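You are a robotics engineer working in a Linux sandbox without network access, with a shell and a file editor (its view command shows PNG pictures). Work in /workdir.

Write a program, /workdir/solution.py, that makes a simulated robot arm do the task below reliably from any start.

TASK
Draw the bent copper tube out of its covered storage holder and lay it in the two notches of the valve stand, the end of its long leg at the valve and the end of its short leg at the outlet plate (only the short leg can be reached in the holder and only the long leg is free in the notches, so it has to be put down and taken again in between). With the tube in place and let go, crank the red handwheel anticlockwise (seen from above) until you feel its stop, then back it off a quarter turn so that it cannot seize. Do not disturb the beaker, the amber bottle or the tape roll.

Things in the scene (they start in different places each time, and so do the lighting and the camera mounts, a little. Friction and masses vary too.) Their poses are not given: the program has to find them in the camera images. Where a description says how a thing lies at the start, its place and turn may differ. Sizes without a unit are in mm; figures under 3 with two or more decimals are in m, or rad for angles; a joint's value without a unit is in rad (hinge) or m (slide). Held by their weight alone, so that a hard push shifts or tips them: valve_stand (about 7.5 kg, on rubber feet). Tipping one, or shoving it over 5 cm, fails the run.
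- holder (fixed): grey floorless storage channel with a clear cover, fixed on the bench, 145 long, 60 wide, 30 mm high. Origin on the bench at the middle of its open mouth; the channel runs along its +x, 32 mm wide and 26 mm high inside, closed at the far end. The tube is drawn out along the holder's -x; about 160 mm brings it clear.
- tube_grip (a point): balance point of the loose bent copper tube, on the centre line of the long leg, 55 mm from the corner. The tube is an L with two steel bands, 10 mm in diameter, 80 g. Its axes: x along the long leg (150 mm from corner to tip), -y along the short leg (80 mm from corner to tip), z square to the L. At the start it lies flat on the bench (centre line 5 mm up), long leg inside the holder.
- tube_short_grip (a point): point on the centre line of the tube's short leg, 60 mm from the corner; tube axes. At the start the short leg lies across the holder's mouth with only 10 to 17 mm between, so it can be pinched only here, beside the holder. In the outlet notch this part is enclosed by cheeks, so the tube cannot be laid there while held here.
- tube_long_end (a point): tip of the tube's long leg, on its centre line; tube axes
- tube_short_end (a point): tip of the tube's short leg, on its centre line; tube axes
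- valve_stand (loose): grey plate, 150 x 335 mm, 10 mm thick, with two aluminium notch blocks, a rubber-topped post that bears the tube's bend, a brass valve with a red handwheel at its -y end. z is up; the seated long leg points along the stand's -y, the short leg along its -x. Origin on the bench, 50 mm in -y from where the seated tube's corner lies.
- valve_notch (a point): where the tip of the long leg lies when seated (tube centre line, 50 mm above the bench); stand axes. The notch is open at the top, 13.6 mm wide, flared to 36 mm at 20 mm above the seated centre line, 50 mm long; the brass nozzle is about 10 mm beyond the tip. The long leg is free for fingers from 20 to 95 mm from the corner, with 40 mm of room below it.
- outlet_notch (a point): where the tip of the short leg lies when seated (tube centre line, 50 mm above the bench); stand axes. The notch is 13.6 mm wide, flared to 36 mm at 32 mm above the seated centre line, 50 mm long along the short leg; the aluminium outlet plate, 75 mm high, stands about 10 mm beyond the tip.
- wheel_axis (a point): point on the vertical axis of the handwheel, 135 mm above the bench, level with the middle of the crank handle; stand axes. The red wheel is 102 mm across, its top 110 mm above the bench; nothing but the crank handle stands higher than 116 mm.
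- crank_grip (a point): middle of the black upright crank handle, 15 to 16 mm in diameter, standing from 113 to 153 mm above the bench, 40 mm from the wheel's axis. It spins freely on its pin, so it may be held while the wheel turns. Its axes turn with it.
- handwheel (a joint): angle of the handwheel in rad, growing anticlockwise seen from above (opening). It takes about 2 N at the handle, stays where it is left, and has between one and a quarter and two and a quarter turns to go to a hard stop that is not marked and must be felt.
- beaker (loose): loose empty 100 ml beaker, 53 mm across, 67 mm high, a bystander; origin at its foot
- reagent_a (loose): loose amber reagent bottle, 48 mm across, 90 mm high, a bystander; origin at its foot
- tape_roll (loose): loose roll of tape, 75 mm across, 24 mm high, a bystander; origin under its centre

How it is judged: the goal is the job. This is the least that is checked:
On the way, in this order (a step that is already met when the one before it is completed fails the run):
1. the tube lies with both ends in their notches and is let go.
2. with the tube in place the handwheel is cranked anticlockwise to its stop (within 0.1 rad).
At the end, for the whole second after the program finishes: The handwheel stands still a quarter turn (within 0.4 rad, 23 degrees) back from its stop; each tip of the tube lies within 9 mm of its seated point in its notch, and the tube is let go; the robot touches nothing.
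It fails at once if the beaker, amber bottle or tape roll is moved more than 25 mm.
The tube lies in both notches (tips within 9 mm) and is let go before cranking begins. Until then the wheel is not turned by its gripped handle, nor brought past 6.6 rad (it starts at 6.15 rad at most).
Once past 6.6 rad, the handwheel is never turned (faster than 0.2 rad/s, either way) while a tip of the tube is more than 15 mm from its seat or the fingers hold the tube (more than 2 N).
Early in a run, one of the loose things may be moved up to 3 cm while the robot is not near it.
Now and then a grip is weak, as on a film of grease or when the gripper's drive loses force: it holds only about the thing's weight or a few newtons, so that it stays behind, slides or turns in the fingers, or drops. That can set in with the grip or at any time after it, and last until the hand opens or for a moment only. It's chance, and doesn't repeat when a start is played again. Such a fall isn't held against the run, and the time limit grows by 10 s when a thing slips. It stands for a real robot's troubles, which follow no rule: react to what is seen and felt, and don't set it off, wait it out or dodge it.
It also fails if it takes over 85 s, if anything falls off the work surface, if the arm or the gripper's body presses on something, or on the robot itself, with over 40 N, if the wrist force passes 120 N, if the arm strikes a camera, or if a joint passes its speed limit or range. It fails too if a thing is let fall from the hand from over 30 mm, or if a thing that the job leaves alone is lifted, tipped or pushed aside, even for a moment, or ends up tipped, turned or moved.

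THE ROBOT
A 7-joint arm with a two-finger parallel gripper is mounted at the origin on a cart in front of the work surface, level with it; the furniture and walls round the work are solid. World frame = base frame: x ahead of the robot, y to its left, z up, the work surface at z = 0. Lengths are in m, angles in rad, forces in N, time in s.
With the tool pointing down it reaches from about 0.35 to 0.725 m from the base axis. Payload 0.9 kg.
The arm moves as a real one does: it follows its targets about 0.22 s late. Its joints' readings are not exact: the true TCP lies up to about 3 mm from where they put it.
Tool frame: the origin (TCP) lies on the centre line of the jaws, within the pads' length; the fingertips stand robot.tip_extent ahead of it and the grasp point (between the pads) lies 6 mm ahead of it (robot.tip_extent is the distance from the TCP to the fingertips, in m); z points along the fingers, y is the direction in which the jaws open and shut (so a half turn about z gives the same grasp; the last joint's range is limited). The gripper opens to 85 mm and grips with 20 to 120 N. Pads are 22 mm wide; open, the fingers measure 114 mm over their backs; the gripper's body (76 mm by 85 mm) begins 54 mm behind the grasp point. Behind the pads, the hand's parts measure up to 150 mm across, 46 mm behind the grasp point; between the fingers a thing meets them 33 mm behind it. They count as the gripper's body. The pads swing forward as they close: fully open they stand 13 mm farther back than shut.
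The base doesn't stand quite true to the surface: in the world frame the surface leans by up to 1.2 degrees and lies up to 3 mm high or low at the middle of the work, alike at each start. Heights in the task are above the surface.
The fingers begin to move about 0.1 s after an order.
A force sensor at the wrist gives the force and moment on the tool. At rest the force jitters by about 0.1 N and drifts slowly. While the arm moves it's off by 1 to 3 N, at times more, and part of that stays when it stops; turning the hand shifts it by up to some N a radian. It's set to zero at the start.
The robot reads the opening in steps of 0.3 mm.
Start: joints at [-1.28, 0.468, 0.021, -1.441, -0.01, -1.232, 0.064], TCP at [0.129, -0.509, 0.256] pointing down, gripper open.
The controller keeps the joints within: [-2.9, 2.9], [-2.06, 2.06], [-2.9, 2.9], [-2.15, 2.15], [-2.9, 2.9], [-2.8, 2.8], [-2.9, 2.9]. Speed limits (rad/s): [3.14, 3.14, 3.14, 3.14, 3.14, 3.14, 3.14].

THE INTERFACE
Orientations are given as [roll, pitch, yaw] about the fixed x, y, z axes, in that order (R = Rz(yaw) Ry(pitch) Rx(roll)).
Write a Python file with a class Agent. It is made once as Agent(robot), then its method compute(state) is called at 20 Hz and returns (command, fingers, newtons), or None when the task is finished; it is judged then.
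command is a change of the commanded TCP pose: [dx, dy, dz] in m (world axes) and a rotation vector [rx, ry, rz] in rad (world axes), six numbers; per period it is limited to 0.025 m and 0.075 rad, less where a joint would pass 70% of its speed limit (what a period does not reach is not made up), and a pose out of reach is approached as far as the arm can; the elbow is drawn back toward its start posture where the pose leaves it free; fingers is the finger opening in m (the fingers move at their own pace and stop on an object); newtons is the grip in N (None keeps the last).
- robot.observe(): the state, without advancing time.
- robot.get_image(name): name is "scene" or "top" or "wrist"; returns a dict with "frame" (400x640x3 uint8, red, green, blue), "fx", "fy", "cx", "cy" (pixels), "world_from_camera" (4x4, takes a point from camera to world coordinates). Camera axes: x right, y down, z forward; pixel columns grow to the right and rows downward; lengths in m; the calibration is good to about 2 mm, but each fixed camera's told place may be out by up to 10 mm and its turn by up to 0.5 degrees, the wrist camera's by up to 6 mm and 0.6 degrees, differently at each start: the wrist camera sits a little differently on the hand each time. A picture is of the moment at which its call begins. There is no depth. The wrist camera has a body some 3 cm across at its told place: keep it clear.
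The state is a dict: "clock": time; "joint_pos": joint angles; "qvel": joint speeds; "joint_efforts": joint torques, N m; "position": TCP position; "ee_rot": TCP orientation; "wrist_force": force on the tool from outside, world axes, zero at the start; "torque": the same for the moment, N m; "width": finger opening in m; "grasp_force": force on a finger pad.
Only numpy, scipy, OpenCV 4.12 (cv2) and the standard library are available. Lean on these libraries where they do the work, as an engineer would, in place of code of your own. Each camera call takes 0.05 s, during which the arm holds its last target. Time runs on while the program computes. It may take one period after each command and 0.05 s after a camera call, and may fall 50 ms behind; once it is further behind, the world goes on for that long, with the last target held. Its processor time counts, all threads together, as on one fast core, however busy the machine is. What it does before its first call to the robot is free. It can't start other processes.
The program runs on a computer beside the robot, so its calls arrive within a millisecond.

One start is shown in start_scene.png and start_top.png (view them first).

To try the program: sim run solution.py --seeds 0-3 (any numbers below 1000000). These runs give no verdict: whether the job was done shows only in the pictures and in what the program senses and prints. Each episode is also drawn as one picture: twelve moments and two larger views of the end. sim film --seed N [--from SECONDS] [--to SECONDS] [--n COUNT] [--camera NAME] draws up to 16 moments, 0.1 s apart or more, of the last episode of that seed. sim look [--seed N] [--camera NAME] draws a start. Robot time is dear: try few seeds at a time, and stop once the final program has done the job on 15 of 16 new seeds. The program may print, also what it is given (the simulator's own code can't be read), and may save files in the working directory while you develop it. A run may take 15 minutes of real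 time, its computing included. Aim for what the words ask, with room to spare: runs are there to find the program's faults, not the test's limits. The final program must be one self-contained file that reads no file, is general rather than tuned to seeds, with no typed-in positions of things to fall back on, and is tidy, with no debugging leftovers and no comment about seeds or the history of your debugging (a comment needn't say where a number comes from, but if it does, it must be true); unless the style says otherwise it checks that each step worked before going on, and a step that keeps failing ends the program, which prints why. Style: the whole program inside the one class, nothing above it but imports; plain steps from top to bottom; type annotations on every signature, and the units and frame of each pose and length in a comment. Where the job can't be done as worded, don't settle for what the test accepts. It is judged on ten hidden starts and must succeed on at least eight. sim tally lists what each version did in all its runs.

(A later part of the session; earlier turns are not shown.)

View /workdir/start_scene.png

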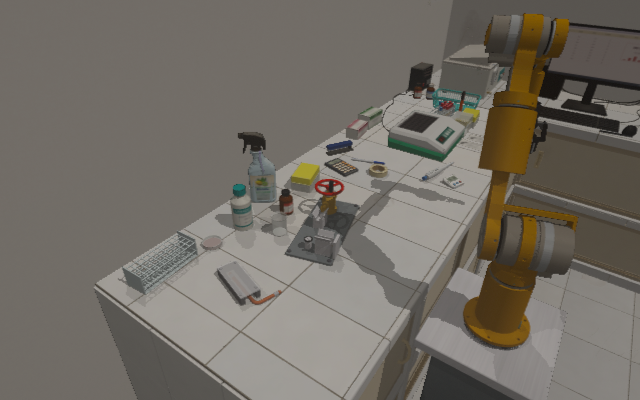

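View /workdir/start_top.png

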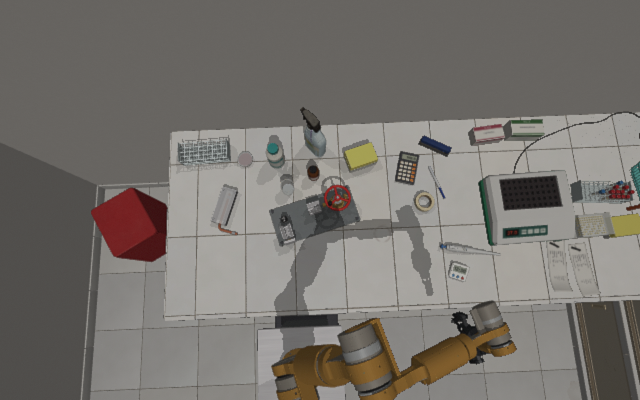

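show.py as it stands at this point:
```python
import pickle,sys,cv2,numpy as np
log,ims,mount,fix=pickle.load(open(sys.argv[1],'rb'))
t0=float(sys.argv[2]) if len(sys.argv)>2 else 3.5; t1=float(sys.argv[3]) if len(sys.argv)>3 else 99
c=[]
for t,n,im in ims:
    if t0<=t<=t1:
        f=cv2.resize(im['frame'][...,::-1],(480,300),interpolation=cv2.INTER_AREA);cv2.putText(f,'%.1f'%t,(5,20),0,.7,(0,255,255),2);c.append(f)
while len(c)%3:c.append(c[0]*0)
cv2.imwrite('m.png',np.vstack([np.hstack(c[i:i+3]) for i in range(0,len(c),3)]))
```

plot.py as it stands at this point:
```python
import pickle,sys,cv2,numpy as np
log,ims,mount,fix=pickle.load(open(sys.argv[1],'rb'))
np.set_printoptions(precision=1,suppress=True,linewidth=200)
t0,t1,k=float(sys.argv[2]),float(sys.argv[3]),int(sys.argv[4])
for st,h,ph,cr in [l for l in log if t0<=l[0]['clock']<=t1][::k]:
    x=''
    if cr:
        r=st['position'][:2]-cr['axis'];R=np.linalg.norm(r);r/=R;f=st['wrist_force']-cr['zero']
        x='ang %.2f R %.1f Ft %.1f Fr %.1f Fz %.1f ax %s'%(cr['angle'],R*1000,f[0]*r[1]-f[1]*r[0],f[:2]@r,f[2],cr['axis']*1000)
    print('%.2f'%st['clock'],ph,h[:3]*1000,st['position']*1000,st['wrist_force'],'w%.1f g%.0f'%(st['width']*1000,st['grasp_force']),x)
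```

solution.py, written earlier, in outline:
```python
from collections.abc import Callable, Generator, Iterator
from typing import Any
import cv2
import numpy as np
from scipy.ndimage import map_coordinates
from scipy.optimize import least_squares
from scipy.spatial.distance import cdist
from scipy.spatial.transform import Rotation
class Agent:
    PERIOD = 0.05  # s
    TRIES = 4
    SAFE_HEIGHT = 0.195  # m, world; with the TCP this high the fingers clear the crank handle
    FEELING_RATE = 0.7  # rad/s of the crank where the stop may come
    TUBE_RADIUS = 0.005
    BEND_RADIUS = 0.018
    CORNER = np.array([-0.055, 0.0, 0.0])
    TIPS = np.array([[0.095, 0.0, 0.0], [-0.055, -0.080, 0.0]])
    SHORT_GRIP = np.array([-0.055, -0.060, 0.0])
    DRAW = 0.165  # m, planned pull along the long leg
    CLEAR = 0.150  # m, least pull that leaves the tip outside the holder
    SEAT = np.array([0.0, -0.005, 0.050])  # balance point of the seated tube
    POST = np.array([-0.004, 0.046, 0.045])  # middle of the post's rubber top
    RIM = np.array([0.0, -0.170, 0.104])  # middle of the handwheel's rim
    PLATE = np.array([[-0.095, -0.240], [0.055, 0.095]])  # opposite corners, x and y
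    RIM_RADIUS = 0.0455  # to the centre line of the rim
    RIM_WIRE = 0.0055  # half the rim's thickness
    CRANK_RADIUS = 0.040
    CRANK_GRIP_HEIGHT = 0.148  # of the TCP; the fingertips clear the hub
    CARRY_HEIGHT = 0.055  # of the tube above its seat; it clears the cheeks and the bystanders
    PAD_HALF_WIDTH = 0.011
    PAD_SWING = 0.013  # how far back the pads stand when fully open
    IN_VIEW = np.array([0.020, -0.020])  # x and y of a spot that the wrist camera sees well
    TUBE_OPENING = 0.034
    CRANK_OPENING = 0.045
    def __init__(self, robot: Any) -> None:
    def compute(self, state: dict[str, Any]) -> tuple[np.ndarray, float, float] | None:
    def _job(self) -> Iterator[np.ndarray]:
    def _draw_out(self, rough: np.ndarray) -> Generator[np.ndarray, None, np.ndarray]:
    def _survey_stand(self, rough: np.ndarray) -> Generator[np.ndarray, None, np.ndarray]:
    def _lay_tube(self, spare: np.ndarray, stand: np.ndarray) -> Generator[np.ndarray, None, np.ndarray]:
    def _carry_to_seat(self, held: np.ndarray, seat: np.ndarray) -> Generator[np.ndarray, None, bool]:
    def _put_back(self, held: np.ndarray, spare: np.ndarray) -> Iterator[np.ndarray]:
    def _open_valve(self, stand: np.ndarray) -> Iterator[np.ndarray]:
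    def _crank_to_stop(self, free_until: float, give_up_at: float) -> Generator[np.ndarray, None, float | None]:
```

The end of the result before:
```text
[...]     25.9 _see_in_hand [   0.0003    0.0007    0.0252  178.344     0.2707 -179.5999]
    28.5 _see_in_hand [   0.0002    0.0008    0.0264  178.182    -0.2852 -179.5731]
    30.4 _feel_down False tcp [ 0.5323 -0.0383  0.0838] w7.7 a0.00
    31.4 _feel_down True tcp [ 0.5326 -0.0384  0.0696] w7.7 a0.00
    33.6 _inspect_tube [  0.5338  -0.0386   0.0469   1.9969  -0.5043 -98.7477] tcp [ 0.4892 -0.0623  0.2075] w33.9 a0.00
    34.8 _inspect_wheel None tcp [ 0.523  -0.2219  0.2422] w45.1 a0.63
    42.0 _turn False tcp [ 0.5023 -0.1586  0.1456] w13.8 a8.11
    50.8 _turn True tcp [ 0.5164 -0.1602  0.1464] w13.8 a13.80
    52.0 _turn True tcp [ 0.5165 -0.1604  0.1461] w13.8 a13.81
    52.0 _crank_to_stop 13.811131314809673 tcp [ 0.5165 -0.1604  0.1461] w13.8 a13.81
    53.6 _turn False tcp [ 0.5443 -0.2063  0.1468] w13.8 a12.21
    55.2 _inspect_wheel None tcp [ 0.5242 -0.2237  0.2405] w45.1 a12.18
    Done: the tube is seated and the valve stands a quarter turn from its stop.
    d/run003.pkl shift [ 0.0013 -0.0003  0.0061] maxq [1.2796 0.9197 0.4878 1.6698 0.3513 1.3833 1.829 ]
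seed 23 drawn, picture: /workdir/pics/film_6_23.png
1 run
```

```bash
cd /workdir; python3 show.py d/run002.pkl 20; cp m.png m2.png; python3 plot.py d/run002.pkl 25 36.5 4; python3 show.py d/run001.pkl 4; cat > pk.py <<'E'
import pickle,sys,numpy as np
for f in sys.argv[1:]:
    log=pickle.load(open(f,'rb'))[0];F=np.array([l[0]['wrist_force'] for l in log]);n=np.linalg.norm(F,axis=1);o=[]
    for k in range(4):
        i=n.argmax();o.append('%.1fs %s %s'%(log[i][0]['clock'],log[i][2],np.round(F[i])));n[max(0,i-20):i+20]=0
    print(f,' | '.join(o))
E
python3 pk.py d/run00[123].pkl;  python3 plot.py d/run001.pkl 9 13 3;python3 plot.py d/run001.pkl 26 34.5 4
```

View /workdir/m2.png

View /workdir/m.png

```text
25.02 _feel_down [374.5 310.4  15. ] [374.5 310.1  18.3] [ 0.5 -0.4  0.8] w33.9 g0 
25.22 _pinch_tube [374.5 310.4  20.6] [374.6 310.   17.5] [-3.4 -1.3 15.7] w33.9 g8 
25.42 _pinch_tube [374.5 310.4  20.6] [374.5 310.1  17.7] [-0.4  0.   4.2] w33.9 g2 
25.62 _pinch_tube [374.5 310.4  20.6] [374.1 309.6  18.8] [ 0.5 -0.4  0.4] w28.2 g0 
25.82 _pinch_tube [374.5 310.4  20.6] [374.4 309.9  20.4] [ 0.9 -0.  -0.5] w7.7 g42 
26.02  [374.5 310.4  36.9] [374.4 309.9  21.3] [ 1.  -0.2 -1.2] w7.7 g42 
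26.22  [374.5 310.4  74.5] [372.5 308.6  32.1] [ 0.9 -0.8 -0.7] w7.7 g42 
26.42  [374.5 310.4 112.1] [373.4 309.7  63.5] [ 2.4 -0.4 -1. ] w7.7 g42 
26.62  [374.5 310.4 128.4] [374.  309.7 100.2] [ 1.9 -0.5 -1.4] w7.7 g42 
26.82  [374.5 310.4 128.4] [374.5 309.8 122.9] [ 1.4 -0.4  1.1] w7.7 g42 
27.07  [380.2 306.4 128.4] [374.3 309.7 127.9] [ 0.8 -0.6 -0.8] w7.7 g42 
27.27  [413.2 280.9 128.4] [377.9 308.5 130.1] [-0.1  0.6 -0.2] w7.7 g42 
27.47  [454.6 241.6 128.4] [403.7 289.7 131.2] [ 0.5 -0.4 -0.9] w7.7 g42 
27.67  [492.2 196.5 128.4] [442.7 254.6 131. ] [0.6 1.8 0.9] w7.7 g42 
27.87  [525.1 146.1 128.4] [481.2 211.7 131. ] [-0.2 -0.2 -0.1] w7.7 g42 
28.07  [552.8  90.9 128.4] [515.6 163.  131. ] [-0.2  2.4  2. ] w7.7 g42 
28.27  [574.5  31.3 128.4] [545.1 109.2 131.1] [-0.8  1.6 -0.7] w7.7 g42 
28.47  [589.6 -32.  128.4] [568.8  50.9 131.2] [-2.1  0.2 -0.2] w7.7 g42 
28.67  [597.6 -98.1 128.4] [586.1 -11.3 131.2] [-0.2 -1.1 -2.7] w7.7 g42 
28.87  [ 598.7 -149.1  128.4] [596.5 -76.5 131.2] [ 2.  -1.8 -1.8] w7.7 g42 
29.07  [ 598.5 -157.7  128.4] [ 599.1 -133.2  131.1] [-1.  -2.3 -0.3] w7.7 g42 
29.27  [ 598.5 -157.7  128.4] [ 598.3 -155.6  130.9] [ 0.1 -0.6 -0.6] w7.7 g42 
29.47  [ 598.5 -157.7  128.4] [ 598.7 -156.6  127.9] [-0.5 -0.7 -0.7] w7.7 g42 
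29.67  [ 598.5 -157.7  128.4] [ 598.9 -157.5  128.7] [-0.1 -0.2 -1.2] w7.7 g42 
29.87  [ 598.5 -157.7  128.4] [ 598.6 -157.9  129. ] [-0.5  0.  -0.7] w7.7 g42 
30.12  [ 598.5 -157.7  132.8] [ 598.5 -157.9  129. ] [-0.5 -0.2 -0.6] w7.7 g42 
30.32  [ 598.5 -157.7  159.1] [ 598.7 -158.2  131.8] [ 0.1 -0.1 -1. ] w7.7 g42 
30.52  [ 598.5 -157.7  179.5] [ 597.4 -157.7  150.7] [ 0.3 -0.2 -0.6] w7.7 g42 
30.72  [ 598.8 -140.5  180.9] [ 598.8 -158.   174.1] [-0.2 -0.7  0.7] w7.7 g42 
30.92  [596.2 -80.9 180.9] [ 599.2 -148.6  181.6] [-1.  -1.3 -0.8] w7.7 g42 
31.12  [586.2 -15.2 180.9] [ 597.4 -100.6  181.7] [ 0.8 -3.4  1.6] w7.7 g42 
31.32  [569.1  47.5 180.9] [590.2 -36.7 182.1] [ 2.5 -0.8  0.4] w7.7 g42 
31.52  [545.6 106.2 180.9] [575.6  26.7 182.2] [ 1.7 -1.5  1.4] w7.7 g42 
31.72  [516.1 160.4 180.9] [554.2  86.8 182.3] [ 0.1  0.1 -0.2] w7.7 g42 
31.92  [481.6 209.6 180.9] [526.7 142.6 182.3] [-0.8 -1.5 -2.5] w7.7 g42 
32.12  [442.6 253.1 180.9] [493.8 193.5 182.4] [ 4.4  1.5 -1.7] w7.7 g42 
32.32  [400.1 290.8 180.9] [456.2 239.  182.4] [-0.4 -1.2 -0.5] w7.7 g42 
32.52  [373.9 310.  180.9] [415.2 278.5 182.5] [1.2 1.2 0.2] w7.7 g42 
32.72  [372.  311.3 171.6] [383.6 303.3 182.6] [-0.8 -0.4 -0.1] w7.7 g42 
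32.92  [372.  311.3 138.8] [374.3 311.5 177.6] [ 1.1  0.  -0.2] w8.6 g23 
33.12  [372.  311.3 110.6] [372.8 311.7 150.7] [ 0.9 -0.4 -0.8] w8.6 g21 
33.32  [372.  311.3 105.9] [372.1 311.4 121.3] [ 1.   0.3 -0.2] w8.6 g17 
33.52  [372.  311.3 105.9] [372.7 310.9 109.6] [ 1.  -0.4 -0.1] w0.0 g0 
33.72  [372.  311.3 105.9] [371.5 310.2 106.9] [ 0.8 -0.5  0.9] w0.0 g0 
33.92  [372.  311.3 105.9] [371.1 310.1 106.2] [ 0.9 -0.1  0.4] w0.0 g0 
34.12  [372.  311.3 105.9] [371.7 310.7 106.4] [0.8 0.1 0.4] w0.0 g0 
34.32 _feel_down [372.  311.3 100.9] [371.9 310.9 106.5] [ 0.7 -0.1  0.3] w0.0 g0 
34.52 _feel_down [372.  311.3  90.9] [372.4 311.3 103.5] [ 0.6  0.5 -0.3] w0.0 g0 
34.72 _feel_down [372.  311.3  80.9] [373.5 312.4  95.2] [ 1.3 -0.  -0.2] w0.0 g0 
34.92 _feel_down [372.  311.3  70.9] [372.5 311.4  84.8] [ 0.5 -0.3  0.1] w0.0 g0 
35.12 _feel_down [372.  311.3  60.9] [372.2 311.2  74.7] [ 0.5 -0.3  0.5] w0.0 g0 
35.32 _feel_down [372.  311.3  50.9] [372.1 311.1  64.6] [ 1.5 -0.4 -0.5] w0.0 g0 
35.52 _feel_down [372.  311.3  40.9] [372.  311.   54.6] [ 1.1 -0.3 -0. ] w0.0 g0 
35.72 _feel_down [372.  311.3  30.9] [372.  311.   44.6] [ 1.2 -0.   0.5] w0.0 g0 
35.92 _feel_down [372.  311.3  27.9] [371.9 310.9  34.9] [ 1.3 -0.6 -0.2] w0.0 g0 
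36.12 _feel_down [372.  311.3  24.9] [371.9 310.9  29.8] [ 1.2 -0.9  0.2] w0.0 g0 
36.32  [372.  311.3  27.8] [371.8 310.9  27.7] [-2.3 -0.8 21. ] w-0.0 g10 
d/run001.pkl 12.8s  [-28.  10.  28.] | 50.6s _turn [  2. -11. -21.] | 40.0s _turn [-4.  7. 19.] | 52.4s  [-4.  5. 18.]
d/run002.pkl 36.5s  [-2. -3. 24.] | 25.3s _pinch_tube [-4. -1. 16.] | 12.4s  [-1.  1. 16.] | 9.0s _pinch_tube [-4. -1. 11.]
d/run003.pkl 39.0s _turn [ -1.   3. -28.] | 50.7s _turn [  5.  -8. -22.] | 40.2s _turn [-12.  13.   8.] | 48.5s _turn [-13.  -1.   8.]
9.03 _pinch_tube [506.2 285.5  23.8] [506.3 285.2  20.8] [-5.3 -2.4 10.6] w33.9 g5 
9.18 _pinch_tube [506.2 285.5  23.8] [506.2 285.2  20.9] [-2.8 -1.8  2.9] w33.9 g1 
9.32 _pinch_tube [506.2 285.5  23.8] [506.  285.3  21.4] [-1.  -1.3  0.2] w33.9 g0 
9.47 _pinch_tube [506.2 285.5  23.8] [505.9 285.1  22.4] [-1.3 -1.2  0.2] w20.8 g0 
9.62 _pinch_tube [506.2 285.5  23.8] [506.1 285.2  23.5] [-1.5 -0.9 -0.4] w7.7 g42 
9.78  [505.1 286.   26.8] [506.1 285.2  23.9] [-1.3 -1.4 -0.3] w7.7 g42 
9.93  [494.7 290.5  26.8] [506.1 285.4  25.9] [-1.2 -0.8  0.2] w9.3 g11 
10.07  [475.2 298.9  26.8] [502.9 288.   28.3] [ 0.5 -1.4  1.1] w9.3 g10 
10.22  [454.6 307.8  26.8] [488.7 293.5  27.8] [-1.3 -1.9  1.3] w9.3 g10 
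10.38  [433.9 316.7  26.8] [469.2 301.8  27.6] [-1.2 -0.5  0.5] w9.3 g10 
10.53  [413.2 325.6  26.8] [448.9 310.6  27.5] [-1.4 -1.2  0.8] w9.3 g10 
10.68  [392.6 334.5  26.8] [428.4 319.4  27.5] [-0.9 -1.4 -0.5] w9.3 g10 
10.82  [371.9 343.5  26.8] [407.8 328.2  27.4] [-0.6 -1.3  0.6] w9.3 g10 
10.97  [358.1 349.4  26.8] [387.2 337.   27.4] [-2.7 -0.5 -1.2] w9.3 g10 
11.12  [354.7 350.9  26.8] [369.  344.9  27.4] [-2.3 -0.3 -0.2] w9.3 g10 
11.28  [354.7 350.9  26.8] [358.7 349.2  27.5] [-0.6 -0.3  0.7] w9.3 g10 
11.43 _feel_down [354.7 350.9  25.8] [355.9 350.2  27.4] [-0.8 -1.3  0.3] w9.3 g10 
11.57 _feel_down [354.7 350.9  24.3] [355.4 350.4  27.3] [-0.8 -1.5  0.4] w9.3 g10 
11.72 _feel_down [354.7 350.9  22.8] [355.4 350.8  27.3] [-1.1 -1.7  0.2] w9.3 g10 
11.88 _feel_down [354.7 350.9  21.3] [355.5 351.2  26.3] [-0.6 -1.7  0.3] w9.3 g10 
12.03 _feel_down [354.7 350.9  19.8] [355.2 350.9  23.8] [-1.7 -1.1  0.6] w9.3 g10 
12.18 _feel_down [354.7 350.9  18.3] [354.9 350.8  21.8] [-1.1 -1.5  0.5] w9.3 g10 
12.32 _feel_down [354.7 350.9  16.8] [354.8 350.7  20.2] [-1.8 -1.3  2.3] w9.3 g11 
12.47 _feel_down [354.7 350.9  15.3] [354.8 350.7  18.6] [-0.9 -1.2  2. ] w9.3 g11 
12.62  [354.7 350.9  18.1] [355.1 350.8  18.1] [-2.4 -1.6 12. ] w9.6 g13 
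12.78  [354.7 350.9  18.1] [350.3 353.   17.8] [-28.    9.7  27.8] w22.7 g14 
12.93 _inspect_tube [354.7 350.9  31.9] [347.8 354.3  17.3] [-7.1  1.   6.1] w33.9 g3 
26.02 _feel_down [428.7 383.5  16.4] [428.6 383.   19.4] [-0.3 -1.1  0.9] w33.9 g0 
26.23 _pinch_tube [428.7 383.5  21.6] [428.7 383.1  18.5] [-3.4 -3.2  9.2] w33.9 g4 
26.43 _pinch_tube [428.7 383.5  21.6] [428.7 383.1  18.8] [-0.2 -1.5  0.5] w33.9 g0 
26.62 _pinch_tube [428.7 383.5  21.6] [428.4 383.   19.8] [ 0.2 -1.6  0.3] w28.2 g0 
26.82 _pinch_tube [428.7 383.5  21.6] [428.7 383.1  21.4] [ 0.5 -1.2 -0.1] w7.7 g42 
27.02  [428.7 383.5  37. ] [428.6 383.1  22.2] [ 0.2 -1.3 -0.9] w7.7 g42 
27.23  [428.7 383.5  72.4] [428.5 382.8  33.1] [-0.  -1.   0.2] w7.7 g42 
27.43  [428.7 383.5 107.8] [429.1 383.3  63.2] [ 0.  -1.2 -0. ] w7.7 g42 
27.62  [428.7 383.5 123.2] [429.6 383.3  98. ] [-0.3 -2.3 -0.4] w7.7 g42 
27.82  [428.7 383.5 123.2] [429.6 383.2 119. ] [ 0.2 -1.9  0.6] w7.7 g42 
28.07  [433.9 376.6 123.2] [428.8 382.9 122.9] [-0.1 -1.5 -0.2] w7.7 g42 
28.27  [462.4 334.2 123.2] [430.1 380.9 123.2] [-0.4  0.4 -1. ] w7.7 g42 
28.48  [494.  274.6 123.2] [454.1 347.6 124.4] [ 2.5 -2.6 -1. ] w7.7 g42 
28.68  [518.1 212.1 123.2] [486.8 293.4 125.8] [-2.1  1.1  1.7] w7.7 g42 
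28.88  [534.4 147.9 123.2] [513.2 232.3 126.8] [-1.9 -0.5  0.7] w9.3 g9 
29.07  [542.8  82.8 123.2] [532.2 168.6 127.6] [-1.8 -4.2  0.8] w7.7 g42 
29.27  [543.5  17.8 123.2] [543.4 103.5 128.3] [-1.9 -1.3  0. ] w7.7 g42 
29.48  [536.4 -46.2 123.2] [546.4  38.2 128.2] [ 0.3 -3.8  0.5] w7.7 g42 
29.68  [ 521.9 -108.3  123.2] [541.8 -26.4 128.1] [-0.8 -3.5 -1.8] w7.7 g42 
29.88  [ 510.2 -143.2  123.2] [529.8 -89.  128.1] [ 0.1 -2.  -1.5] w7.7 g42 
30.07  [ 509.3 -145.7  123.2] [ 516.4 -132.9  127.5] [-1.2 -2.3 -1.3] w7.7 g42 
30.27  [ 509.3 -145.7  123.2] [ 510.2 -145.1  124.2] [-1.1 -1.  -0.3] w7.7 g42 
30.48  [ 509.3 -145.7  123.2] [ 509.5 -145.3  123.1] [-1.1 -0.9 -0.3] w7.7 g42 
30.68  [ 509.3 -145.7  123.2] [ 509.4 -145.7  123.7] [-1.5 -0.9 -0.2] w7.7 g42 
30.88  [ 509.3 -145.7  123.2] [ 509.3 -145.9  123.7] [-1.5 -1.  -0.2] w7.7 g42 
31.12  [ 510.6 -145.6  116.9] [ 509.3 -145.9  123.7] [-1.3 -0.5  0. ] w7.7 g42 
31.32  [ 512.  -145.4  110.6] [ 510.9 -146.   121.4] [-1.3 -1.3  0.9] w7.7 g42 
31.52  [ 512.  -145.4  110.6] [ 511.9 -145.7  114.1] [-1.2 -0.8 -0.1] w7.7 g42 
31.73  [ 512.  -145.4  110.6] [ 512.  -145.7  111.5] [-1.  -0.9 -0.1] w7.7 g42 
31.93  [ 512.  -145.4  110.6] [ 511.6 -145.6  109.7] [-1.2 -0.5 -0.1] w7.7 g42 
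32.12  [ 512.  -145.4  110.6] [ 511.7 -145.6  109.9] [-1.  -0.3  0.3] w7.7 g42 
32.33 _feel_down [ 512.  -145.4  109.1] [ 512.  -145.7  110.9] [-1.  -0.7 -0.3] w7.7 g42 
32.52 _feel_down [ 512.  -145.4  103.1] [ 512.2 -145.7  110.3] [-0.7 -0.7  0. ] w7.7 g42 
32.73 _feel_down [ 512.  -145.4   97.1] [ 512.7 -145.8  107.6] [-1.7 -0.7 -0.4] w7.7 g42 
32.92 _feel_down [ 512.  -145.4   91.1] [ 512.6 -145.6  100.6] [-0.8 -0.1  0.5] w7.7 g43 
33.12 _feel_down [ 512.  -145.4   85.1] [ 512.4 -145.5   93.9] [-0.7 -0.6  0.4] w7.7 g43 
33.33 _feel_down [ 512.  -145.4   79.1] [ 512.3 -145.5   87.6] [-0.3  0.1  0.3] w7.7 g43 
33.52 _feel_down [ 512.  -145.4   73.1] [ 512.4 -145.9   81.8] [-0.3 -0.5  2.7] w7.7 g43 
33.73 _feel_down [ 512.  -145.4   69.8] [ 512.5 -146.    76.1] [-0.3 -1.4  4.6] w7.7 g43 
33.92 _feel_down [ 512.  -145.4   67.4] [ 512.4 -145.9   71.9] [ 0.4 -0.7  6.9] w7.7 g43 
34.12  [ 512.  -145.4   71.5] [ 512.6 -146.1   71. ] [-3.1  1.  18.7] w7.7 g45 
34.33 _inspect_tube [ 512.  -145.4   78.3] [ 511.3 -145.8   69.8] [-1.4 -0.8  0.9] w33.6 g0
```

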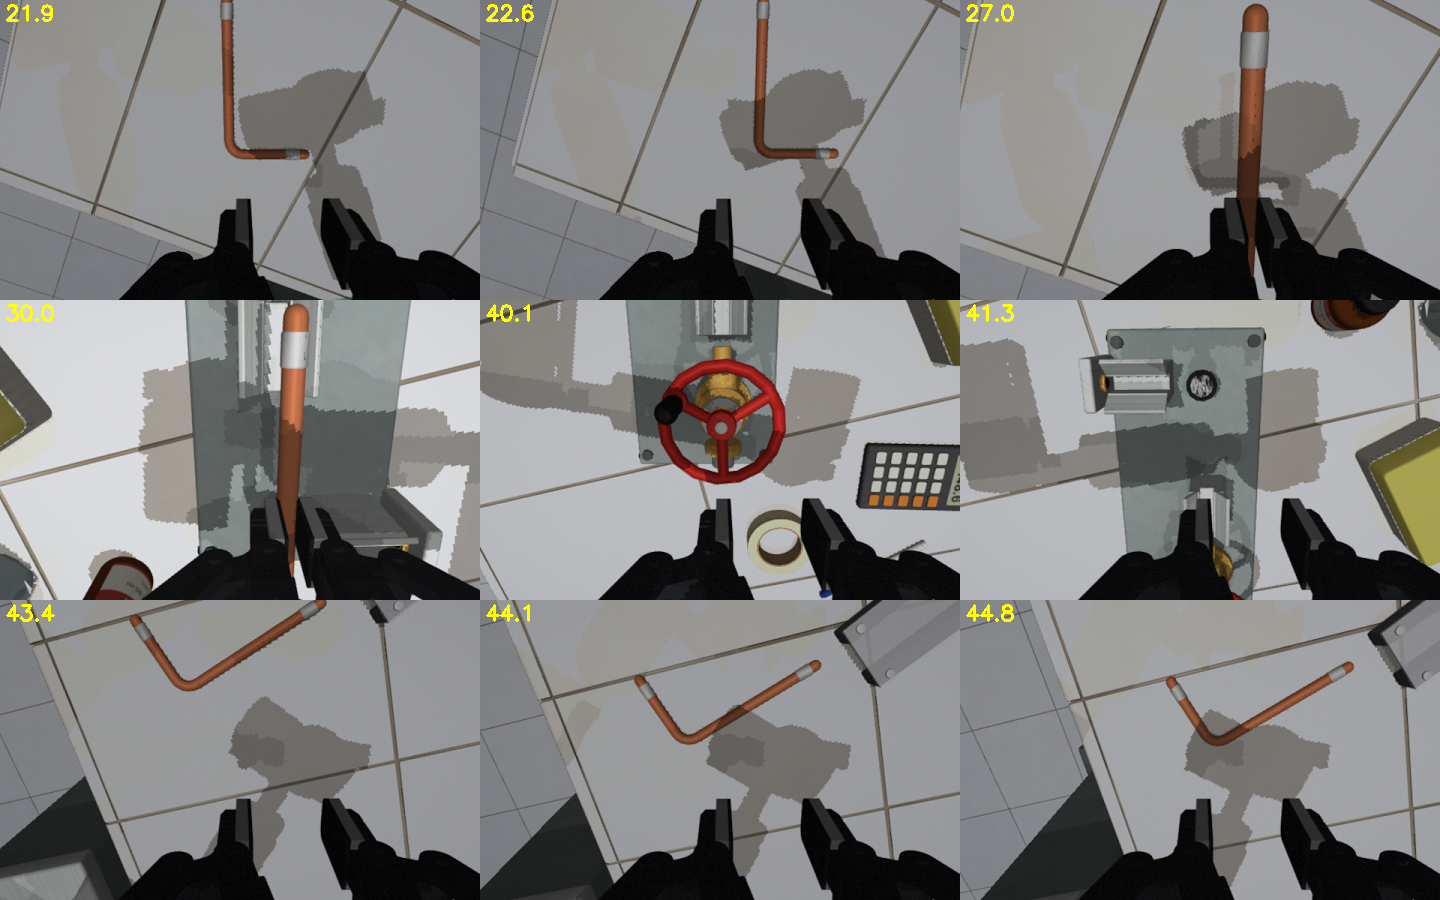

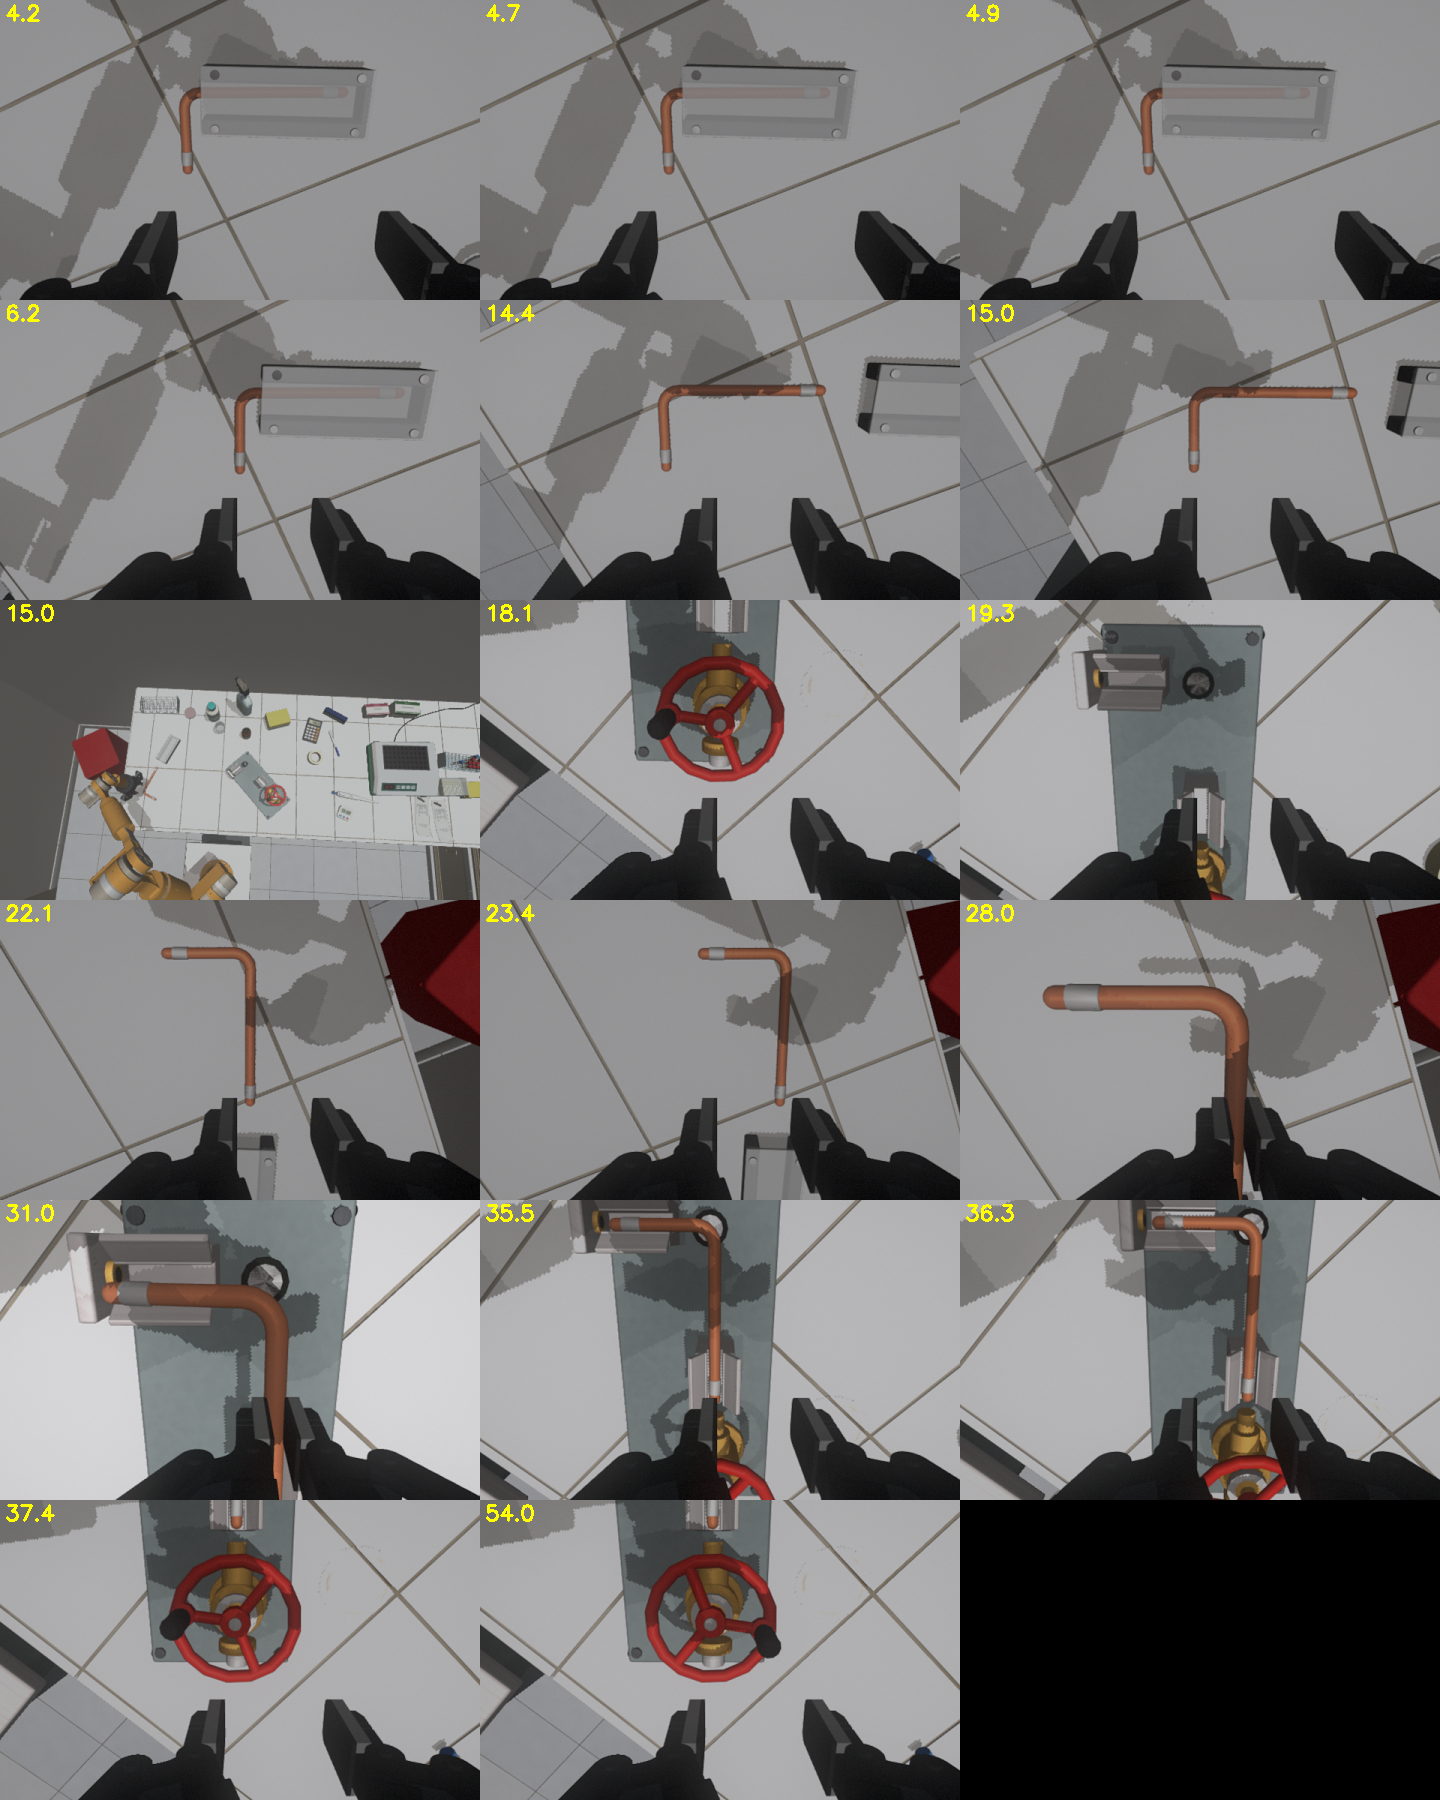

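```bash
cd /workdir; cat > rp.py <<'E'
import pickle,numpy as np,cv2,time,sys
from solution import Agent
from scipy.spatial.transform import Rotation as Rot
np.set_printoptions(precision=4,suppress=True,linewidth=200)
def P(T): return np.r_[T[:3,3],Rot.from_matrix(T[:3,:3]).as_euler('xyz',degrees=True)]
class Rp:
    tip_extent=.025
    def __init__(s,f):
        s.log,s.ims,m,fix=pickle.load(open(f,'rb'));s.im=s.ims[0][2];s.a=Agent(s);s.a.mount=m;s.a.mount_fix=fix
    def observe(s): return s.log[0][0]
    def get_image(s,n): return s.im
    def V(s,t):
        tt,n,s.im=min(s.ims,key=lambda i:abs(i[0]-t));s.a.state=min(s.log,key=lambda l:abs(l[0]['clock']-tt))[0];v=s.a._view(n);v['f']=s.im['frame'];return v
E
cat > a5.py <<'E'
from rp import *
r=Rp('d/run002.pkl');a=r.a
held=np.diag([1.,-1,-1,1]);held[:3,3]=[0.001,-0.001,0.0243]
out=[]
for t in(27,30):
    v=r.V(t);tool=a._tool_pose();T=a._fit_tube([v],tool@held,[0.01, 0.002, 0.002, 0.2, 0.2, 0.02]);h=np.linalg.inv(tool)@T
    ah=a.tube_line[a._at(h,a.tube_line)[:,0]>.02];print(P(h),a._sample(v,v['copper'],a._at(T,ah)).round(1))
    out.append(np.dstack([v['copper']*255]*3).astype('uint8')[:,250:550])
# free tube geometry
for f,ts,z in(('d/run001.pkl',(22.1,23.4),.0185),('d/run003.pkl',(20.8,21.6),.0205),('d/run000.pkl',(25,25.8),.0201)):
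    r=Rp(f);a=r.a;vs=[r.V(t) for t in ts];T=a._search_tube(vs[0],np.array([.45,.35,0]),.3,.0025);T=a._fit_tube(vs,T,[0.01, 0.01, 0.01, 0.005, 0.005, 0.2]);print(P(T),'touch says',z-.024+.005)
    g=a._at(T,a._grid(.11,.00025)[180:,80:490]);o=np.dstack([a._sample(vs[0],vs[0]['f'][...,c],g) for c in(2,1,0)]).copy()
    for p in np.vstack([a.tube_line,a.TIPS]): cv2.circle(o,(int(round(p[1]/.00025))+360,int(round(p[0]/.00025))+260),1,(0,255,0))
    out.append(o)
cv2.imwrite('m.png',np.hstack([np.vstack(out[:2])[:701]]+out[2:]))
E
python3 a5.py; python3 plot.py d/run003.pkl 28 31.6 6;python3 plot.py d/run001.pkl 28.6 29.2 1; python3 plot.py d/run002.pkl 32.6 33.6 1; python3 plot.py d/run003.pkl 38.2 40.4 2
```

View /workdir/m.png

```text
[  0.0016  -0.0011   0.0241 179.8394  -2.4313   0.1296] [1. 1. 1. 1. 1. 1. 1. 1. 1. 1. 1. 1. 1. 1. 1. 1. 1. 1. 1. 1. 1. 1. 1. 1. 1. 1. 1. 1. 1. 1. 1. 1. 1. 0. 0. 0. 0. 0. 0. 0. 0. 0. 0. 1. 1. 1. 1. 1.]
[  0.0021  -0.0009   0.0245 172.9501  14.8416  -1.3773] [1. 1. 1. 1. 1. 1. 1. 1. 1. 1. 1. 1. 1. 1. 1. 1. 1. 1. 1. 1. 1. 1. 1. 1. 1. 1. 1. 1. 1. 1. 1. 1. 1. 1. 1. 1. 0. 0. 0. 0. 0. 0. 0. 0. 1. 1. 1. 1.]
[  0.4287   0.3835  -0.0007   0.0087  -0.0949 -23.3113] touch says -0.0005000000000000013
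[  0.5085   0.3569   0.0001   0.0093  -0.0917 -35.0105] touch says 0.0015000000000000005
[  0.4905   0.3212  -0.0003   0.019   -0.1451 -28.5652] touch says 0.0010999999999999994
28.00  [532.3 -38.2 125.9] [532.5 -37.9 126.6] [-3.8 -0.2 -1.1] w7.7 g42 
28.30  [532.3 -38.2 125.9] [532.4 -38.3 126.5] [-3.8 -0.3 -0.8] w7.7 g42 
28.65  [532.3 -38.1 120.9] [532.4 -38.4 126.5] [-4.  -0.6 -1.2] w7.7 g42 
28.95  [532.3 -38.  115.8] [532.9 -38.3 122.1] [-3.9 -0.3 -0.5] w7.7 g42 
29.25 _feel_down [532.3 -38.  109.8] [532.5 -38.3 116.8] [-4.   0.  -0.6] w7.7 g42 
29.55 _feel_down [532.3 -38.  100.8] [532.3 -38.3 109.2] [-4.4 -0.1 -0.8] w7.7 g42 
29.85 _feel_down [532.3 -38.   91.8] [532.3 -38.3 100.2] [-4.  -0.4 -1.7] w7.7 g42 
30.15 _feel_down [532.3 -38.   82.8] [532.3 -38.3  91.2] [-4.5 -0.7 -0.3] w7.7 g42 
30.45 _feel_down [532.3 -38.   75.6] [532.3 -38.3  82.3] [-4.2 -0.  -0.2] w7.7 g42 
30.75 _feel_down [532.3 -38.   72. ] [532.3 -38.3  75.9] [-4.1 -0.5 -0.7] w7.7 g42 
31.05 _feel_down [532.3 -38.   68.4] [532.3 -38.3  72.2] [-4.3  0.1 -0.7] w7.7 g42 
31.35  [532.3 -38.   69.6] [532.6 -38.4  69.6] [-6.6  0.5 10. ] w7.7 g43 
28.62  [512.8 228.  123.2] [479.2 308.  125.7] [-1.9  0.9 -0.3] w7.7 g42 
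28.68  [518.1 212.1 123.2] [486.8 293.4 125.8] [-2.1  1.1  1.7] w7.7 g42 
28.73  [522.9 196.2 123.2] [494.1 278.5 126. ] [-1.5 -1.1  0.6] w7.7 g42 
28.77  [527.2 180.2 123.2] [500.9 263.3 126.3] [-3.5 -1.1  0.6] w7.7 g42 
28.82  [531.  164.1 123.2] [507.2 247.9 126.5] [-1.6 -0.2 -0.6] w8.3 g35 
28.88  [534.4 147.9 123.2] [513.2 232.3 126.8] [-1.9 -0.5  0.7] w9.3 g9 
28.93  [537.2 131.7 123.2] [518.7 216.5 127. ] [-1.8 -2.8 -0.7] w7.7 g42 
28.98  [539.6 115.4 123.2] [523.6 200.7 127.2] [-0.8 -1.5 -1.7] w7.7 g42 
29.02  [541.5  99.1 123.2] [528.1 184.7 127.4] [-2.5 -1.3 -1.6] w7.7 g42 
29.07  [542.8  82.8 123.2] [532.2 168.6 127.6] [-1.8 -4.2  0.8] w7.7 g42 
29.12  [543.7  66.5 123.2] [535.8 152.4 127.9] [-2.8 -2.8  1.8] w7.7 g42 
29.18  [544.1  50.2 123.2] [538.8 136.2 128.1] [-0.8 -3.2  1.8] w7.7 g42 
32.62  [372.  311.3 179.4] [396.7 293.6 182.6] [ 0.5 -1.5 -0.2] w7.7 g42 
32.67  [372.  311.3 176.3] [389.3 299.1 182.6] [-0.1 -1.4  0.1] w7.7 g42 
32.72  [372.  311.3 171.6] [383.6 303.3 182.6] [-0.8 -0.4 -0.1] w7.7 g42 
32.77  [372.  311.3 165.3] [379.6 306.4 182.3] [-0.3 -0.3  1.6] w7.7 g42 
32.82  [372.  311.3 157.5] [376.6 309.2 181.3] [-0.8  0.1 -0.2] w7.7 g42 
32.87  [372.  311.3 148.1] [374.9 310.9 180.1] [-0.4  0.3  0.1] w8.0 g38 
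32.92  [372.  311.3 138.8] [374.3 311.5 177.6] [ 1.1  0.  -0.2] w8.6 g23 
32.97  [372.  311.3 129.4] [374.1 311.5 173. ] [0.8 0.4 0.4] w8.6 g21 
33.02  [372.  311.3 121.6] [373.8 311.4 166.5] [ 0.6 -1.6 -0.1] w8.6 g21 
33.07  [372.  311.3 115.3] [373.3 311.4 158.9] [ 1.8 -1.4  0. ] w8.6 g21 
33.12  [372.  311.3 110.6] [372.8 311.7 150.7] [ 0.9 -0.4 -0.8] w8.6 g21 
33.17  [372.  311.3 107.5] [372.6 311.7 142.4] [ 0.1  0.4 -1.4] w8.6 g21 
33.22  [372.  311.3 105.9] [372.4 311.7 134.5] [-0.8  0.4 -1.2] w8.6 g20 
33.27  [372.  311.3 105.9] [372.2 311.5 127.3] [ 1.   0.1 -1.6] w8.6 g20 
33.32  [372.  311.3 105.9] [372.1 311.4 121.3] [ 1.   0.3 -0.2] w8.6 g17 
33.37  [372.  311.3 105.9] [372.1 311.3 116.6] [ 1.4  0.4 -0.1] w2.6 g0 
33.42  [372.  311.3 105.9] [372.3 311.1 113.2] [ 1.4  0.1 -0.3] w0.0 g0 
33.47  [372.  311.3 105.9] [372.6 310.8 111. ] [ 1.2  0.  -0.8] w0.0 g0 
33.52  [372.  311.3 105.9] [372.7 310.9 109.6] [ 1.  -0.4 -0.1] w0.0 g0 
33.57  [372.  311.3 105.9] [372.5 310.9 108.6] [ 1.  -0.3 -0.1] w0.0 g0 
38.20 _turn [ 479.4 -171.3  147.1] [ 494.6 -160.4  145.6] [-1.7  3.4 -3.1] w13.8 g39 ang 2.32 R 42.0 Ft 3.3 Fr 2.2 Fz -3.1 ax [ 506.7 -200.5]
38.30 _turn [ 475.1 -175.9  147. ] [ 487.7 -163.1  145.5] [-3.7  4.8 -6.3] w13.8 g39 ang 2.48 R 41.9 Ft 2.5 Fr 3.8 Fz -6.3 ax [ 506.7 -200.5]
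38.40 _turn [ 471.5 -181.2  146.8] [ 481.4 -167.   145.5] [-5.2  5.1 -8.4] w13.8 g39 ang 2.64 R 41.8 Ft 2.1 Fr 4.4 Fz -8.4 ax [ 506.6 -200.4]
38.50 _turn [ 468.8 -186.9  146.7] [ 476.2 -171.7  145.4] [-6.2  4.2 -8. ] w13.8 g39 ang 2.80 R 41.7 Ft 1.4 Fr 4.1 Fz -8.0 ax [ 506.5 -200.3]
38.60 _turn [ 467.1 -193.1  146.4] [ 472.  -177.   145.4] [ -5.9   2.9 -11.1] w13.8 g39 ang 2.96 R 41.5 Ft 1.2 Fr 2.9 Fz -11.0 ax [ 506.5 -200.3]
38.70 _turn [ 466.4 -199.4  146.1] [ 468.8 -183.   145.4] [ -6.7   3.3 -13.9] w13.8 g39 ang 3.12 R 41.4 Ft 1.7 Fr 3.5 Fz -13.8 ax [ 506.4 -200.2]
38.80 _turn [ 466.8 -205.8  145.7] [ 466.6 -189.4  145.5] [ -5.6   1.1 -15.2] w13.8 g39 ang 3.28 R 41.2 Ft 0.4 Fr 1.6 Fz -15.2 ax [ 506.4 -200.2]
38.90 _turn [ 468.2 -212.   145.3] [ 465.5 -195.4  145.7] [ -0.3   1.7 -27. ] w13.8 g39 ang 3.44 R 41.3 Ft 1.8 Fr -3.7 Fz -26.9 ax [ 506.5 -200.2]
39.00 _turn [ 470.6 -218.   144.9] [ 465.4 -201.7  145.7] [ -1.7   1.2 -24.2] w13.8 g39 ang 3.60 R 41.1 Ft 0.8 Fr -2.5 Fz -24.1 ax [ 506.5 -200.2]
39.10 _turn [ 474.  -223.5  144.5] [ 466.3 -208.4  145.7] [ -0.1   3.1 -24.2] w13.8 g39 ang 3.76 R 41.0 Ft 1.9 Fr -4.6 Fz -24.2 ax [ 506.6 -200.2]
39.20 _turn [ 478.2 -228.3  144.1] [ 468.5 -214.6  145.8] [ -1.8   3.9 -22. ] w13.8 g40 ang 3.92 R 40.8 Ft 2.5 Fr -3.4 Fz -22.0 ax [ 506.6 -200.2]
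39.30 _turn [ 483.  -232.5  143.6] [ 471.5 -220.3  145.8] [ -3.7   3.6 -19.2] w13.8 g40 ang 4.08 R 40.4 Ft 2.6 Fr -2.1 Fz -19.1 ax [ 506.7 -200.2]
39.40 _turn [ 488.5 -235.8  143.3] [ 475.8 -225.8  145.8] [ -3.8   3.3 -15.3] w13.8 g40 ang 4.24 R 40.1 Ft 2.0 Fr -2.2 Fz -15.2 ax [ 506.7 -200.2]
39.50 _turn [ 494.4 -238.2  143. ] [ 480.8 -230.5  145.8] [ -4.1   4.7 -10.1] w13.8 g41 ang 4.40 R 39.9 Ft 2.8 Fr -3.3 Fz -10.1 ax [ 506.7 -200.2]
39.60 _turn [ 500.7 -239.6  142.9] [ 486.4 -234.2  145.9] [-3.8  6.  -4.7] w13.8 g41 ang 4.56 R 39.7 Ft 2.6 Fr -5.0 Fz -4.6 ax [ 506.7 -200.1]
39.70 _turn [ 507.1 -239.9  142.9] [ 492.4 -236.8  145.9] [-4.4  6.6 -2.3] w13.8 g42 ang 4.72 R 39.6 Ft 2.5 Fr -5.8 Fz -2.2 ax [ 506.8 -199.9]
39.80 _turn [ 513.6 -239.2  142.9] [ 498.5 -238.4  146. ] [-6.5  6.9  0.4] w13.8 g42 ang 4.88 R 39.5 Ft 3.6 Fr -5.9 Fz 0.4 ax [ 506.9 -199.8]
39.90 _turn [ 519.8 -237.4  142.9] [ 504.5 -239.1  146.1] [-6.3  9.2  2.1] w13.8 g42 ang 5.04 R 39.6 Ft 2.7 Fr -8.7 Fz 2.2 ax [ 506.9 -199.6]
40.00 _turn [ 525.6 -234.5  143. ] [ 510.1 -239.   146.2] [-7.5 12.3  5.7] w13.8 g42 ang 5.20 R 40.0 Ft 2.4 Fr -12.2 Fz 5.7 ax [ 506.9 -199.2]
40.10 _turn [ 530.9 -230.6  143.1] [ 515.5 -238.1  146.2] [-9.9 12.6  7.6] w13.8 g42 ang 5.36 R 40.3 Ft 3.0 Fr -13.3 Fz 7.6 ax [ 506.8 -198.7]
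40.20 _turn [ 535.5 -225.9  143.3] [ 520.7 -236.4  146.3] [-11.7  12.7   8.4] w13.8 g43 ang 5.52 R 40.6 Ft 2.8 Fr -14.2 Fz 8.4 ax [ 506.6 -198.2]
40.30 _turn [ 539.4 -220.5  143.5] [ 525.6 -233.9  146.4] [-13.    9.5   8.3] w13.8 g43 ang 5.68 R 40.9 Ft 3.6 Fr -12.2 Fz 8.4 ax [ 506.4 -197.8]
40.40 _turn [ 542.3 -214.6  143.6] [ 530.  -230.9  146.5] [-13.8   8.4   6.3] w13.8 g43 ang 5.84 R 41.0 Ft 3.2 Fr -12.2 Fz 6.4 ax [ 506.2 -197.5]
```

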